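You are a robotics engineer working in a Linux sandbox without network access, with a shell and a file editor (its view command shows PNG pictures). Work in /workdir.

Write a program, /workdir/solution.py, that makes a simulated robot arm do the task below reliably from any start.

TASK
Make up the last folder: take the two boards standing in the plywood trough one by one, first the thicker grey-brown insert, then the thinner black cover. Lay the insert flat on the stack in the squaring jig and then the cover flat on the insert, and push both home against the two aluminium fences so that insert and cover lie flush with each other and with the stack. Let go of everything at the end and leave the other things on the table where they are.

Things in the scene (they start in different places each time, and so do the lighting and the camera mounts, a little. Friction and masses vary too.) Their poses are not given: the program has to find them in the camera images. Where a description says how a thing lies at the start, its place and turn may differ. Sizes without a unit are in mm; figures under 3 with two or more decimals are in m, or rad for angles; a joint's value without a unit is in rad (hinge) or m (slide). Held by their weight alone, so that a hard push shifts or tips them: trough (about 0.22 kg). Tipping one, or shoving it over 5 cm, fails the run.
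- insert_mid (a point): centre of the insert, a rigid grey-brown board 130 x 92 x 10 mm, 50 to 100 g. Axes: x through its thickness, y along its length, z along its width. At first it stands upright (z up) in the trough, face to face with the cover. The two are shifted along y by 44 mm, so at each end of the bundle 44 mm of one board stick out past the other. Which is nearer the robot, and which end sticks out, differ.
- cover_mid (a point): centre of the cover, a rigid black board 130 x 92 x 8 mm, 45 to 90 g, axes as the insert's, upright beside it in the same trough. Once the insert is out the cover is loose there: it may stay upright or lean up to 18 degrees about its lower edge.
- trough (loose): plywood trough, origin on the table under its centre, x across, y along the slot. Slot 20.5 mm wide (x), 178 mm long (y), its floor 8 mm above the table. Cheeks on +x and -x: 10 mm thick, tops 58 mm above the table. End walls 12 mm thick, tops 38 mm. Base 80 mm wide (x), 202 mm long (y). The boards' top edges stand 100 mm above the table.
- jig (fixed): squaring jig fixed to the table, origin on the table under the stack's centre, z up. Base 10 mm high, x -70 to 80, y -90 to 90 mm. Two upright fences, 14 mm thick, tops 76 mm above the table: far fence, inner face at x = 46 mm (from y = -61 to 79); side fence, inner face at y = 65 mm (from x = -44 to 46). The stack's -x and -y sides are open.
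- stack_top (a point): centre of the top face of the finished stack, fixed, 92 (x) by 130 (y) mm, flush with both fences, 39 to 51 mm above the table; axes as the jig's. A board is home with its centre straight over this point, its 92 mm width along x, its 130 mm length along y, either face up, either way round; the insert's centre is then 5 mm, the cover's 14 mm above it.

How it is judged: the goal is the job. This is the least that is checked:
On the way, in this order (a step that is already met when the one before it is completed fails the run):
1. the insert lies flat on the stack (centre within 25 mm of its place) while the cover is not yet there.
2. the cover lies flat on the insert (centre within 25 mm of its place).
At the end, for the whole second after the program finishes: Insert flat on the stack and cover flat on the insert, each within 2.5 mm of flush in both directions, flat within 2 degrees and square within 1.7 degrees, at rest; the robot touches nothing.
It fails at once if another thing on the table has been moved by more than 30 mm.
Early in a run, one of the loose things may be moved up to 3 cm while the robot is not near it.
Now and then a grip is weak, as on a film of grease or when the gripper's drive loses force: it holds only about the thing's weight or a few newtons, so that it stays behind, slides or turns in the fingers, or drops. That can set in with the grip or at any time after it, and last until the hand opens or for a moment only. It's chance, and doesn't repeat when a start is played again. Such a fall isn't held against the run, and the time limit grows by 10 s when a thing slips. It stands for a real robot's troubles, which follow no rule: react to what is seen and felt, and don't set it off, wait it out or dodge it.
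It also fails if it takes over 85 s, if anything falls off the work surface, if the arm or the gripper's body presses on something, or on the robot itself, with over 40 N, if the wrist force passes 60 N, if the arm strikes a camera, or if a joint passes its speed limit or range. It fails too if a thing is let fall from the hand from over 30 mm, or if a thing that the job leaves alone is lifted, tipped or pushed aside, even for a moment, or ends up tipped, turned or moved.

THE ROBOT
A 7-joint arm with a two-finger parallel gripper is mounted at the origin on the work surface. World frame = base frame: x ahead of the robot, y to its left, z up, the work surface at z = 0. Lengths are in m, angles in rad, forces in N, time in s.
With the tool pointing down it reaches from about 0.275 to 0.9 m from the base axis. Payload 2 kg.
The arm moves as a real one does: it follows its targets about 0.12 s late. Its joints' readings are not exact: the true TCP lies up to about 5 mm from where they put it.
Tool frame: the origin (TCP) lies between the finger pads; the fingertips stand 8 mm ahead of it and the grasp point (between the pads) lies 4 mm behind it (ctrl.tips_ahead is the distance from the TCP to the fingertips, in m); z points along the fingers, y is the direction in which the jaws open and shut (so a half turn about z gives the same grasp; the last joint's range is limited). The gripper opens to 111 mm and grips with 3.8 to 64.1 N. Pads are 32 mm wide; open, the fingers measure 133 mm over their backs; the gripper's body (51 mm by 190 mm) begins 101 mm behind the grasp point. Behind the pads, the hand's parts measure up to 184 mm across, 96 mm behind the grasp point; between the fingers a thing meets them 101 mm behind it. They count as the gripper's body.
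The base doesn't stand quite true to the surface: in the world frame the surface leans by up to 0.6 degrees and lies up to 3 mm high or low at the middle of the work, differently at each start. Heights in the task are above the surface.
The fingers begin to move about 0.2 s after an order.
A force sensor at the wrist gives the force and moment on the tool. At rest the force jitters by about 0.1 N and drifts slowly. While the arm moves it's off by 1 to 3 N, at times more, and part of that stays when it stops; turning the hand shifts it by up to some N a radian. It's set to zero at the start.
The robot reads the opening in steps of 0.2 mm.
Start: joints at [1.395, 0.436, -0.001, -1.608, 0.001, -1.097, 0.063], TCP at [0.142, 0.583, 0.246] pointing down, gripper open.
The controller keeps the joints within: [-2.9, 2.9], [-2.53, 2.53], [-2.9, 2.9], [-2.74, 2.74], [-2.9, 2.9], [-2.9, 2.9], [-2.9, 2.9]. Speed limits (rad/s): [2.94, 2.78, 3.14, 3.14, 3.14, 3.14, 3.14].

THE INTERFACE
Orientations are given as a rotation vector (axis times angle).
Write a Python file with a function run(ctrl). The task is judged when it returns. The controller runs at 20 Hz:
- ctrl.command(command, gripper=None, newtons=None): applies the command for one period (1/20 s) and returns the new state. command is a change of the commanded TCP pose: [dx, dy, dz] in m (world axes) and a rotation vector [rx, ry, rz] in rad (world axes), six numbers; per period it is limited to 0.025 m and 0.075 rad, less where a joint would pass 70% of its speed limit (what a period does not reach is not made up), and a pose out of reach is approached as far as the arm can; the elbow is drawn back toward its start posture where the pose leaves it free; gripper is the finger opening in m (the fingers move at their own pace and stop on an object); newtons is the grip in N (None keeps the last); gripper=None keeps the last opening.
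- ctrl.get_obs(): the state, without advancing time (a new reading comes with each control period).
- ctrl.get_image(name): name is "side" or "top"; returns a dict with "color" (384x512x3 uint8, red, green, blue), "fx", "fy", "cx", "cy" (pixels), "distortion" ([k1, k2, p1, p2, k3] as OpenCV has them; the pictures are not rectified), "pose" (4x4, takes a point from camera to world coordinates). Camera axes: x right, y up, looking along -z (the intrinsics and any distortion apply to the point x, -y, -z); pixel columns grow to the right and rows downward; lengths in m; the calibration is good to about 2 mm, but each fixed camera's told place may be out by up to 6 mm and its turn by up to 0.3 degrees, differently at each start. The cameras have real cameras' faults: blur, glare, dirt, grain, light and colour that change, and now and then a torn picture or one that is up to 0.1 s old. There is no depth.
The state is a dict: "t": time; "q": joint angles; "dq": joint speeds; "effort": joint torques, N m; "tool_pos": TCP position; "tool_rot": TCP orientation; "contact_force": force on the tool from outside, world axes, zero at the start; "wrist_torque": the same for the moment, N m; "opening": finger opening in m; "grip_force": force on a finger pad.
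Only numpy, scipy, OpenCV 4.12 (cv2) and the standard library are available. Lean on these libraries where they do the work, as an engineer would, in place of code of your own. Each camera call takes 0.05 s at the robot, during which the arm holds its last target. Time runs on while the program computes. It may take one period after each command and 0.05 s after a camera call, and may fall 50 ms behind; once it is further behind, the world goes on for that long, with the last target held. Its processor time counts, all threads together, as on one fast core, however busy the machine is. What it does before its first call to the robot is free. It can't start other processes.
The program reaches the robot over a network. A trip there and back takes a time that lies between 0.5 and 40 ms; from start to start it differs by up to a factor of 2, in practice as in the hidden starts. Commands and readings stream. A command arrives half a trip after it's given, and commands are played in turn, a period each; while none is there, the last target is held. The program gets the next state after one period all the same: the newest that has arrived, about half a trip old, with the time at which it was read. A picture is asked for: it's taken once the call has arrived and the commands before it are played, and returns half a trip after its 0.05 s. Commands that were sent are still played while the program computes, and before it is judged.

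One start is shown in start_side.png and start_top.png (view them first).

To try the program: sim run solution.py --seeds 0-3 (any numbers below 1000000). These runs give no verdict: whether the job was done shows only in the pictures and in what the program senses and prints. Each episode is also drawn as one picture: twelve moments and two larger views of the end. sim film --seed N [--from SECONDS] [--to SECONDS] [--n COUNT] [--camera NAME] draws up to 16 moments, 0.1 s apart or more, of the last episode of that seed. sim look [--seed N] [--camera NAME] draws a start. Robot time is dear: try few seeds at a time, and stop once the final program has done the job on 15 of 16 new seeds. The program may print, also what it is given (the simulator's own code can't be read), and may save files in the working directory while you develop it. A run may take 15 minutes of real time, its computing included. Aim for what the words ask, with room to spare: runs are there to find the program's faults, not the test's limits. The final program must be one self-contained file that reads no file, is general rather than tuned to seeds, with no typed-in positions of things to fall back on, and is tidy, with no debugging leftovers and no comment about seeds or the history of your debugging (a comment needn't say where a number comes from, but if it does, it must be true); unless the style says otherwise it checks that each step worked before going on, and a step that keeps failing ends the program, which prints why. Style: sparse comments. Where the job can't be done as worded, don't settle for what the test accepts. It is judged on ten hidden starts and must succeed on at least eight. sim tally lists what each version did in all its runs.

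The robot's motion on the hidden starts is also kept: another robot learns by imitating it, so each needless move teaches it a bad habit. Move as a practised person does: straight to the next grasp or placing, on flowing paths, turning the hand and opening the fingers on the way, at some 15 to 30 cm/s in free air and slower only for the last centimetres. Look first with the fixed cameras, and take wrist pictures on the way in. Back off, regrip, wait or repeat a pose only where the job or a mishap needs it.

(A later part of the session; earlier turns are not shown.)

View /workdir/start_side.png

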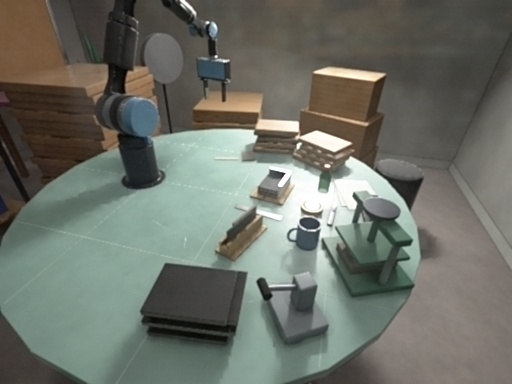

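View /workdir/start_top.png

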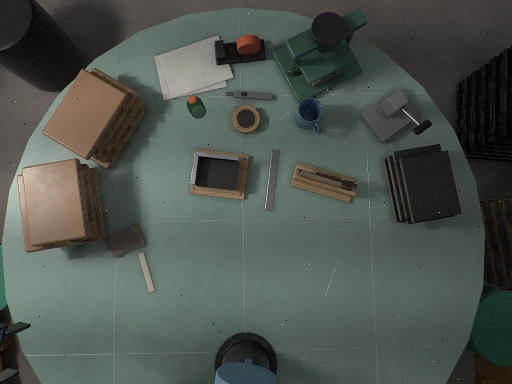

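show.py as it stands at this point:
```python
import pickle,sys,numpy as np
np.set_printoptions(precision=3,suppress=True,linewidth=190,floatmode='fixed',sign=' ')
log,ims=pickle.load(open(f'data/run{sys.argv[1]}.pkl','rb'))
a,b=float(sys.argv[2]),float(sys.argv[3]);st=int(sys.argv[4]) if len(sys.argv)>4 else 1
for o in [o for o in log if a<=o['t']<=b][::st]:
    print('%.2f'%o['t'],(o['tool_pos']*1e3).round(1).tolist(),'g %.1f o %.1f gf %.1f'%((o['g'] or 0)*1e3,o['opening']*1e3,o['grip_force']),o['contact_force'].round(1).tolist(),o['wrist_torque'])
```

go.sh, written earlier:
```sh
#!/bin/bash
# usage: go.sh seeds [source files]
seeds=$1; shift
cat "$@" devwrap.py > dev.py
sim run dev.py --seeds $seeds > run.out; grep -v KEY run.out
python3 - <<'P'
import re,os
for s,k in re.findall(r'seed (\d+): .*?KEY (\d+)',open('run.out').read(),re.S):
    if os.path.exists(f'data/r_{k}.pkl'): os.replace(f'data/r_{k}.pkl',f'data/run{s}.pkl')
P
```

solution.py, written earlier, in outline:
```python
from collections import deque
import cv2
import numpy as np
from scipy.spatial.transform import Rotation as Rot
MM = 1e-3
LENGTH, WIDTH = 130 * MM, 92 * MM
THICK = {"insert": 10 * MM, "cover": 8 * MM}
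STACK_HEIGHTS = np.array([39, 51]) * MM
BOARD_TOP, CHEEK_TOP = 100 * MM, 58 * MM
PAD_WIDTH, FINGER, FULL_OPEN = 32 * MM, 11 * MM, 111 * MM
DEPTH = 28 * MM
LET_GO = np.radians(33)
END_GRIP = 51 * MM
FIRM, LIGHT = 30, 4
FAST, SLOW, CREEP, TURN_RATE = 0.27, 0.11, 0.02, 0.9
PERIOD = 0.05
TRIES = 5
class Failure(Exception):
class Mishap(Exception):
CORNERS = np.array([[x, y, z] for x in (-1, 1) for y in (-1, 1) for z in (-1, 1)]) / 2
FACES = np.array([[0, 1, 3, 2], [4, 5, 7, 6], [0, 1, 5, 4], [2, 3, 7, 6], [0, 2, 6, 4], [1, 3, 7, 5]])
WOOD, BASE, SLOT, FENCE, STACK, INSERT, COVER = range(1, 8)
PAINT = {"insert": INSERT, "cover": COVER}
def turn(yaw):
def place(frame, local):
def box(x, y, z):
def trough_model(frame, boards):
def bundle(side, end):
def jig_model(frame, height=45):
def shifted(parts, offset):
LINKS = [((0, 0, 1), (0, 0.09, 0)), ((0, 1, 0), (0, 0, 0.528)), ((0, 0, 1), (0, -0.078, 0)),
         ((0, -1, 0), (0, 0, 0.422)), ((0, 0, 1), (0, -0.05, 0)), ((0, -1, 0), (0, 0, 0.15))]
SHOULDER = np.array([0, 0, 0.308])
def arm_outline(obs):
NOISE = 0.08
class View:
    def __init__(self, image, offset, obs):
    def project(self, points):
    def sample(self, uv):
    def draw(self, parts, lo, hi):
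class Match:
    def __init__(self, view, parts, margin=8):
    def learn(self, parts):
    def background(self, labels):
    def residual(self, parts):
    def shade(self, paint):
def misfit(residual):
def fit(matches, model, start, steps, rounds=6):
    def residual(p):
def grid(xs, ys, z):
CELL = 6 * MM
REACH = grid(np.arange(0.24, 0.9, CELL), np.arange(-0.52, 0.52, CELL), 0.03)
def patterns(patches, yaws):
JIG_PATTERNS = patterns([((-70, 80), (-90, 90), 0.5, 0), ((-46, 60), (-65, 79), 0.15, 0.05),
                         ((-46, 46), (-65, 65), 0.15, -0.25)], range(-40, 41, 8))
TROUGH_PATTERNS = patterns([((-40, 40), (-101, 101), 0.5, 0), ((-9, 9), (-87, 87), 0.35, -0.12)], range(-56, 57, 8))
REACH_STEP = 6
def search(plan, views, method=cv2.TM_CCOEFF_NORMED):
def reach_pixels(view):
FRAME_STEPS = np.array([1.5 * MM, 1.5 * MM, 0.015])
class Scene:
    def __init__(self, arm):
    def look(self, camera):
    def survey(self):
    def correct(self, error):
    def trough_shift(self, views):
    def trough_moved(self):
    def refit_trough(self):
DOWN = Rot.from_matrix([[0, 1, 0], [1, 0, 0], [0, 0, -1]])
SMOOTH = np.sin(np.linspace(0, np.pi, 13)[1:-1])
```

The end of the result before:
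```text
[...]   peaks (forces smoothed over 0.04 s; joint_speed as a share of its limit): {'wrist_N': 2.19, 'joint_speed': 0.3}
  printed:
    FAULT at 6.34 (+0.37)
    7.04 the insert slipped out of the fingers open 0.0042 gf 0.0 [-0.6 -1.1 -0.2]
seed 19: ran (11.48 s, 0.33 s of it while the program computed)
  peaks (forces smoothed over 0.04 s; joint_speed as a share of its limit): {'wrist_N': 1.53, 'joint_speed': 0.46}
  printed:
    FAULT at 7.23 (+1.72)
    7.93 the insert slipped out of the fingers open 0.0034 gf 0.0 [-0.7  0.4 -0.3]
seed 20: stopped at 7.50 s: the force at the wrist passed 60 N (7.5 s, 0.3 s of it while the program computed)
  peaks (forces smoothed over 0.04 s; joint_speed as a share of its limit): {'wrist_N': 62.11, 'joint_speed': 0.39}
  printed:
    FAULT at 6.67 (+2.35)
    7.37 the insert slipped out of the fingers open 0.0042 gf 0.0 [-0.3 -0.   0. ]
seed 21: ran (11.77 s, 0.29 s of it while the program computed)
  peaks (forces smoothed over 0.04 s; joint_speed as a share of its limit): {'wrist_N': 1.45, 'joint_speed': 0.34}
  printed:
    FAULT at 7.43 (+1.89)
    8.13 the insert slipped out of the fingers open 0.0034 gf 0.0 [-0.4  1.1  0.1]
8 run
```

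```bash
cd /workdir; python3 show.py 2 9.2 11.0; echo; python3 show.py 2 23.2 23.9; ls data/run*; sim film --seed 20 --from 6.5 --to 7.5 --n 8; python3 - <<'E'
import pickle,cv2,numpy as np
from solution import *
out=[]
for s in (13,14,15,16,17,18,19,21):
    log,ims=pickle.load(open(f'data/run{s}.pkl','rb'))
    t,sd=ims[-2][1],ims[-1][1]
    out.append(cv2.hconcat([cv2.resize(t['color'][120:260,130:380,::-1],None,fx=2,fy=2,interpolation=cv2.INTER_CUBIC),cv2.resize(sd['color'][140:280,170:340,::-1],None,fx=2,fy=2,interpolation=cv2.INTER_CUBIC)]))
cv2.imwrite('z.png',cv2.vconcat([cv2.hconcat(out[i:i+2]) for i in range(0,8,2)]))
E
```

View /workdir/z.png

```text
9.21 [470.3, 48.8, 184.3] g 0.0 o 10.0 gf 30.0 [0.3, 0.1, -1.4] [ 0.107  0.474  0.009]
9.26 [472.2, 48.0, 178.9] g 0.0 o 10.0 gf 30.0 [0.3, 0.1, -1.1] [ 0.082  0.467  0.001]
9.31 [474.1, 47.2, 173.4] g 0.0 o 10.0 gf 30.0 [0.2, -0.1, -0.6] [ 0.073  0.467  0.004]
9.36 [476.0, 46.4, 168.1] g 0.0 o 10.0 gf 30.0 [0.3, 0.2, 0.0] [ 0.085  0.465  0.005]
9.41 [478.0, 45.6, 162.8] g 0.0 o 10.0 gf 30.0 [-0.1, 0.3, -0.4] [ 0.080  0.473 -0.002]
9.46 [480.0, 44.7, 157.6] g 0.0 o 10.0 gf 30.0 [0.5, -0.1, -0.2] [ 0.074  0.471  0.000]
9.51 [481.9, 43.8, 152.5] g 0.0 o 10.0 gf 30.0 [-0.3, -1.0, -1.0] [ 0.078  0.474 -0.001]
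9.56 [483.8, 43.1, 147.6] g 0.0 o 10.0 gf 30.0 [0.5, -0.5, -0.5] [ 0.080  0.446 -0.001]
9.61 [485.3, 42.5, 142.7] g 0.0 o 10.0 gf 30.0 [0.3, -0.4, -0.8] [ 0.084  0.453  0.012]
9.66 [486.6, 41.9, 138.1] g 0.0 o 10.0 gf 30.0 [0.9, -0.4, -0.6] [ 0.085  0.455  0.003]
9.71 [487.5, 41.2, 133.8] g 0.0 o 10.0 gf 30.0 [0.6, -0.8, -1.0] [ 0.080  0.472 -0.002]
9.76 [488.4, 40.6, 130.2] g 0.0 o 10.0 gf 30.0 [-0.4, -0.5, -1.2] [ 0.076  0.483 -0.000]
9.81 [489.5, 40.2, 127.3] g 0.0 o 10.0 gf 30.0 [-0.1, -0.3, -1.5] [ 0.087  0.468  0.004]
9.86 [490.5, 40.0, 125.1] g 0.0 o 10.0 gf 30.0 [0.3, -0.2, -1.3] [ 0.083  0.472 -0.000]
9.91 [491.4, 39.8, 123.6] g 0.0 o 10.0 gf 30.0 [0.1, -0.7, -1.2] [ 0.085  0.472  0.001]
9.96 [492.1, 39.8, 122.5] g 0.0 o 10.0 gf 30.0 [-0.0, -0.5, -1.0] [ 0.095  0.467 -0.005]
10.01 [492.7, 39.7, 121.6] g 0.0 o 10.0 gf 30.0 [-0.4, -0.2, 0.1] [ 0.118  0.426  0.006]
10.06 [493.4, 39.8, 121.0] g 0.0 o 10.0 gf 30.0 [-0.7, -0.5, 3.0] [ 0.238  0.224  0.007]
10.11 [494.2, 39.8, 120.5] g 4.0 o 10.0 gf 4.0 [0.0, -0.4, 0.2] [ 0.141  0.354 -0.007]
10.16 [494.3, 39.6, 119.7] g 0.0 o 10.0 gf 4.0 [0.1, -0.6, -0.1] [ 0.082  0.284 -0.053]
10.21 [494.0, 39.7, 119.7] g 0.0 o 10.0 gf 4.0 [0.1, -0.4, -0.1] [ 0.129  0.311 -0.009]
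10.26 [493.5, 40.0, 120.2] g 0.0 o 10.0 gf 4.0 [-0.0, -0.6, -0.7] [ 0.090  0.465  0.005]
10.31 [493.0, 40.4, 120.6] g 0.0 o 10.0 gf 4.0 [0.2, -0.2, -0.9] [ 0.097  0.463  0.010]
10.36 [492.5, 40.6, 121.0] g 0.0 o 10.0 gf 4.0 [0.3, -0.4, -0.9] [ 0.097  0.468  0.004]
10.41 [491.8, 40.8, 121.2] g 0.0 o 10.0 gf 4.0 [0.2, -0.2, -0.5] [ 0.078  0.439  0.006]
10.46 [490.7, 41.2, 121.2] g 0.0 o 10.0 gf 4.0 [0.4, -0.3, -0.5] [ 0.086  0.425  0.004]
10.51 [489.0, 41.5, 120.8] g 0.0 o 10.0 gf 4.0 [0.4, -0.1, -0.5] [ 0.082  0.436  0.003]
10.56 [486.6, 41.8, 119.9] g 0.0 o 10.0 gf 4.0 [0.3, -0.3, -0.6] [ 0.085  0.452 -0.003]
10.61 [484.1, 42.4, 118.8] g 0.0 o 10.0 gf 4.0 [0.4, -0.6, 0.2] [ 0.137  0.269 -0.035]
10.66 [481.5, 43.1, 117.6] g 0.0 o 10.0 gf 4.0 [1.0, 0.1, 0.2] [ 0.116  0.246 -0.028]
10.71 [478.6, 43.8, 116.2] g 0.0 o 10.0 gf 4.0 [1.0, 0.3, 0.5] [ 0.125  0.262 -0.026]
10.76 [475.7, 44.6, 114.7] g 0.0 o 10.0 gf 4.0 [0.3, -0.1, 0.3] [ 0.132  0.260 -0.042]
10.81 [472.9, 45.4, 113.2] g 0.0 o 10.0 gf 4.1 [-0.1, -0.2, 1.8] [ 0.074  0.199 -0.037]
10.86 [470.4, 46.1, 111.7] g 0.0 o 10.7 gf 4.0 [-1.8, -1.0, 7.2] [-0.189  0.097 -0.080]
10.91 [468.0, 46.7, 110.3] g 0.0 o 11.5 gf 4.2 [-1.1, -1.0, 6.3] [-0.100  0.095 -0.039]
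10.96 [465.7, 47.4, 108.7] g 0.0 o 12.3 gf 4.3 [-0.9, -0.8, 6.3] [-0.110  0.076 -0.048]

23.24 [514.5, 91.0, 130.6] g 0.0 o 8.0 gf 30.0 [-0.5, -0.0, -0.4] [ 0.151  0.534 -0.010]
23.29 [514.6, 91.1, 129.5] g 0.0 o 8.0 gf 30.0 [-1.2, 0.1, -0.0] [ 0.171  0.666 -0.045]
23.34 [514.7, 91.1, 128.3] g 0.0 o 8.0 gf 30.0 [-1.3, 0.3, -0.2] [ 0.217  0.794 -0.069]
23.39 [514.8, 91.0, 127.1] g 0.0 o 8.0 gf 30.0 [-2.1, 0.8, -0.3] [ 0.270  0.977 -0.086]
23.44 [515.0, 90.9, 126.0] g 0.0 o 8.0 gf 30.0 [-3.0, 0.5, 0.3] [ 0.331  1.177 -0.128]
23.49 [515.1, 90.7, 124.9] g 0.0 o 8.0 gf 30.0 [-3.8, 0.6, 0.4] [ 0.402  1.397 -0.163]
23.54 [515.2, 90.6, 123.8] g 0.0 o 8.0 gf 30.0 [-4.6, 1.3, 0.4] [ 0.471  1.631 -0.199]
23.59 [515.4, 90.5, 122.8] g 0.0 o 8.0 gf 30.1 [-5.0, 1.7, 0.8] [ 0.529  1.852 -0.231]
23.64 [515.7, 90.2, 122.0] g 0.0 o 8.0 gf 30.1 [-12.9, 0.7, 20.5] [ 0.350  1.706 -0.540]
23.69 [517.0, 90.1, 121.9] g 2.0 o 8.6 gf 4.0 [-2.8, -0.9, 5.8] [-0.118  0.625 -0.198]
23.74 [518.3, 90.3, 121.8] g 0.0 o 9.0 gf 4.0 [-2.9, -0.6, 6.3] [-0.094  0.631 -0.196]
23.79 [518.1, 90.3, 121.9] g 0.0 o 8.8 gf 4.0 [-1.5, -0.2, 1.6] [ 0.155  0.632 -0.105]
23.84 [517.4, 90.6, 122.0] g 0.0 o 8.6 gf 3.9 [-0.6, -0.5, 0.0] [ 0.168  0.604 -0.054]
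23.89 [516.4, 91.0, 121.9] g 0.0 o 8.4 gf 3.9 [-0.3, -0.1, -0.3] [ 0.157  0.584 -0.024]
data/run1.pkl
data/run11.pkl
data/run12.pkl
data/run13.pkl
data/run14.pkl
data/run15.pkl
data/run16.pkl
data/run17.pkl
data/run18.pkl
data/run19.pkl
data/run2.pkl
data/run20.pkl
data/run3.pkl
picture: /workdir/pics/part_2_20.png
Traceback (most recent call last):
  File "<stdin>", line 5, in <module>
FileNotFoundError: [Errno 2] No such file or directory: 'data/run21.pkl'
```

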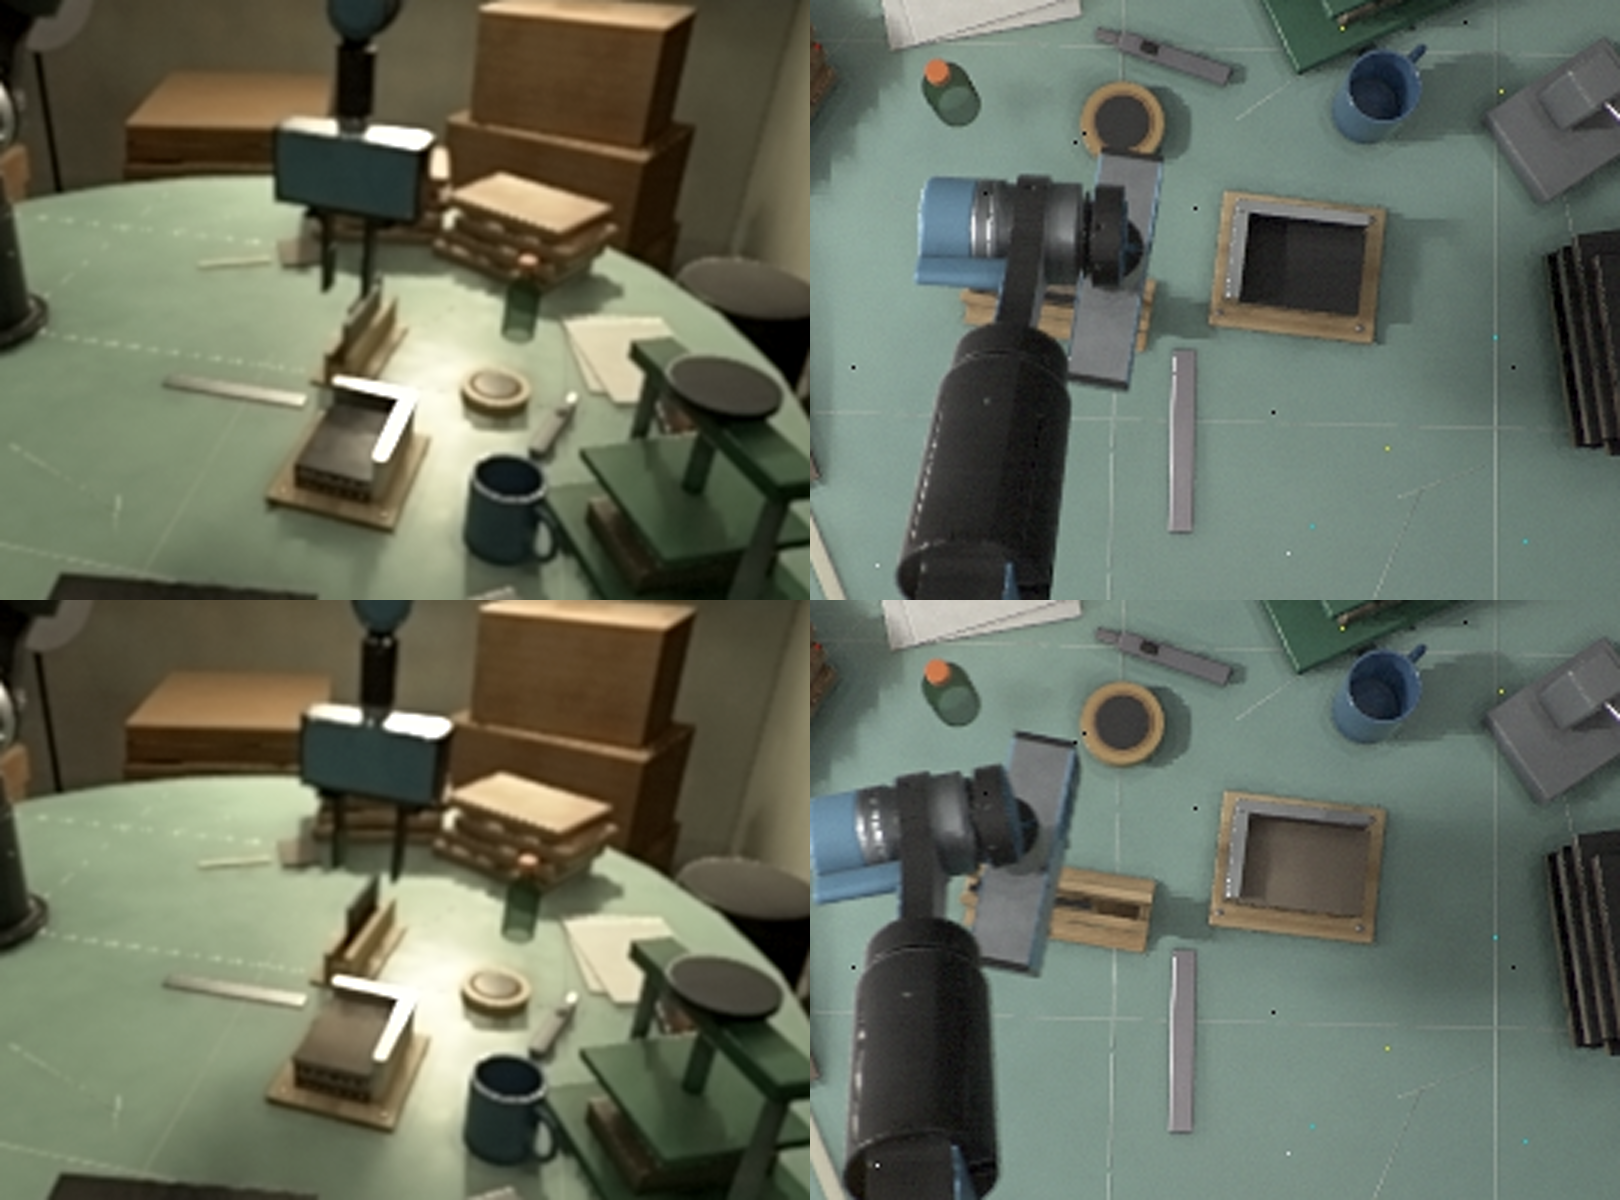

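```bash
cd /workdir; mv data/run20.pkl data/run21.pkl; sed -i 's/r.seed (\\d+): \.\*?KEY (\\d+)./r"seed (\\d+): (?:(?!\\nseed ).)*?KEY (\\d+)"/' go.sh; grep findall go.sh; cat > drops.py <<'E'
import pickle,cv2,numpy as np,sys
out=[]
for s in sys.argv[1:]:
    log,ims=pickle.load(open(f'data/run{s}.pkl','rb'))
    t=[i for n,i,o in ims if n=='top'][-1];sd=[i for n,i,o in ims if n=='side'][-1]
    o=cv2.hconcat([cv2.resize(t['color'][120:260,130:380,::-1],None,fx=2,fy=2,interpolation=cv2.INTER_CUBIC),cv2.resize(sd['color'][140:280,170:340,::-1],None,fx=2,fy=2,interpolation=cv2.INTER_CUBIC)])
    cv2.putText(o,s,(5,20),0,.7,(0,255,255),2);out.append(o)
if len(out)%2: out.append(out[0]*0)
cv2.imwrite('z.png',cv2.vconcat([cv2.hconcat(out[i:i+2]) for i in range(0,len(out),2)]))
E
python3 drops.py 13 14 15 16 17 18 19 21; python3 show.py 2 6.2 7.6; for s in 14 15 16 17 18 19 21 13; do cp data/run$s.pkl data/drop$s.pkl; done
```

View /workdir/z.png

View /workdir/pics/part_2_20.png

```text
for s,k in re.findall(r"seed (\d+): (?:(?!\nseed ).)*?KEY (\d+)",open('run.out').read(),re.S):
6.21 [582.6, -308.4, 79.6] g 0.0 o 20.3 gf 0.0 [0.0, -0.0, 0.1] [-0.015  0.007  0.001]
6.26 [582.6, -308.4, 79.7] g 0.0 o 14.3 gf 0.5 [-1.2, 0.1, 1.3] [ 0.068  0.315 -0.007]
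6.31 [582.5, -308.4, 79.9] g 0.0 o 10.0 gf 29.8 [-0.4, 1.0, -2.0] [ 0.069  0.006  0.009]
6.36 [582.7, -308.5, 80.0] g 0.0 o 10.0 gf 29.9 [0.5, -0.5, -1.1] [-0.074 -0.058 -0.033]
6.41 [582.8, -308.5, 80.1] g 0.0 o 10.0 gf 29.9 [0.1, -0.4, -1.0] [-0.044  0.024 -0.006]
6.46 [582.8, -308.5, 80.2] g 0.0 o 10.0 gf 29.9 [-0.0, -0.3, -0.8] [-0.041  0.011  0.004]
6.51 [582.8, -308.5, 80.4] g 0.0 o 10.0 gf 29.9 [-0.1, -0.3, -0.8] [-0.042  0.007 -0.003]
6.56 [583.0, -308.6, 80.8] g 0.0 o 10.0 gf 29.9 [0.3, -0.4, -1.3] [-0.052  0.008  0.002]
6.61 [582.9, -308.6, 81.7] g 0.0 o 10.0 gf 29.9 [0.2, -0.5, -1.7] [-0.058 -0.013 -0.001]
6.66 [582.4, -308.3, 83.4] g 0.0 o 10.0 gf 29.9 [0.0, -0.6, -1.6] [-0.071 -0.080 -0.035]
6.71 [581.8, -308.0, 86.1] g 0.0 o 10.0 gf 29.9 [1.1, -0.3, -2.3] [-0.059 -0.043 -0.008]
6.76 [581.7, -308.0, 90.2] g 0.0 o 10.0 gf 29.9 [1.0, -0.2, -1.9] [-0.061 -0.074 -0.012]
6.81 [581.8, -308.0, 95.7] g 0.0 o 10.0 gf 29.9 [1.1, 0.0, -0.8] [-0.047  0.001  0.003]
6.86 [581.9, -308.1, 102.5] g 0.0 o 10.0 gf 29.9 [0.4, 0.1, -1.1] [-0.044  0.012 -0.008]
6.91 [582.3, -308.3, 110.2] g 0.0 o 10.0 gf 29.9 [-0.5, -0.0, -0.8] [-0.040  0.011 -0.001]
6.96 [582.6, -308.4, 118.7] g 0.0 o 10.0 gf 29.9 [0.3, 0.0, -0.9] [-0.045  0.007 -0.001]
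7.01 [582.8, -308.5, 127.7] g 0.0 o 10.0 gf 29.9 [0.5, -0.3, -0.8] [-0.039  0.005 -0.010]
7.06 [583.0, -308.6, 136.7] g 0.0 o 10.0 gf 29.9 [0.3, -0.1, -1.0] [-0.042  0.015 -0.004]
7.11 [583.1, -308.7, 145.8] g 0.0 o 10.0 gf 29.9 [0.5, 0.1, -0.2] [-0.049  0.008 -0.007]
7.16 [583.2, -308.7, 154.7] g 0.0 o 10.0 gf 29.9 [0.4, -0.3, -0.3] [-0.039  0.009 -0.003]
7.21 [583.2, -308.7, 163.5] g 0.0 o 10.0 gf 29.9 [0.3, -0.0, -0.6] [-0.048  0.011 -0.001]
7.26 [583.1, -308.7, 172.3] g 0.0 o 10.0 gf 29.9 [-0.0, -0.6, -0.5] [-0.053  0.011 -0.005]
7.31 [583.1, -308.5, 180.8] g 0.0 o 10.0 gf 29.9 [0.2, -0.5, -0.3] [-0.065  0.004 -0.006]
7.36 [582.9, -308.0, 188.9] g 0.0 o 10.0 gf 29.9 [0.2, -0.0, -0.1] [-0.080 -0.014  0.003]
7.41 [582.2, -306.8, 196.1] g 0.0 o 10.0 gf 29.9 [0.2, -1.3, -0.3] [-0.109 -0.028 -0.002]
7.46 [581.3, -304.7, 202.5] g 0.0 o 10.0 gf 29.9 [0.4, -1.3, -0.3] [-0.129 -0.001 -0.006]
7.51 [579.8, -300.6, 207.8] g 0.0 o 10.0 gf 29.9 [1.3, -1.7, -0.6] [-0.171 -0.042 -0.009]
7.56 [577.4, -294.2, 211.7] g 0.0 o 10.0 gf 29.9 [0.8, -1.2, 0.1] [-0.134  0.010  0.001]
```

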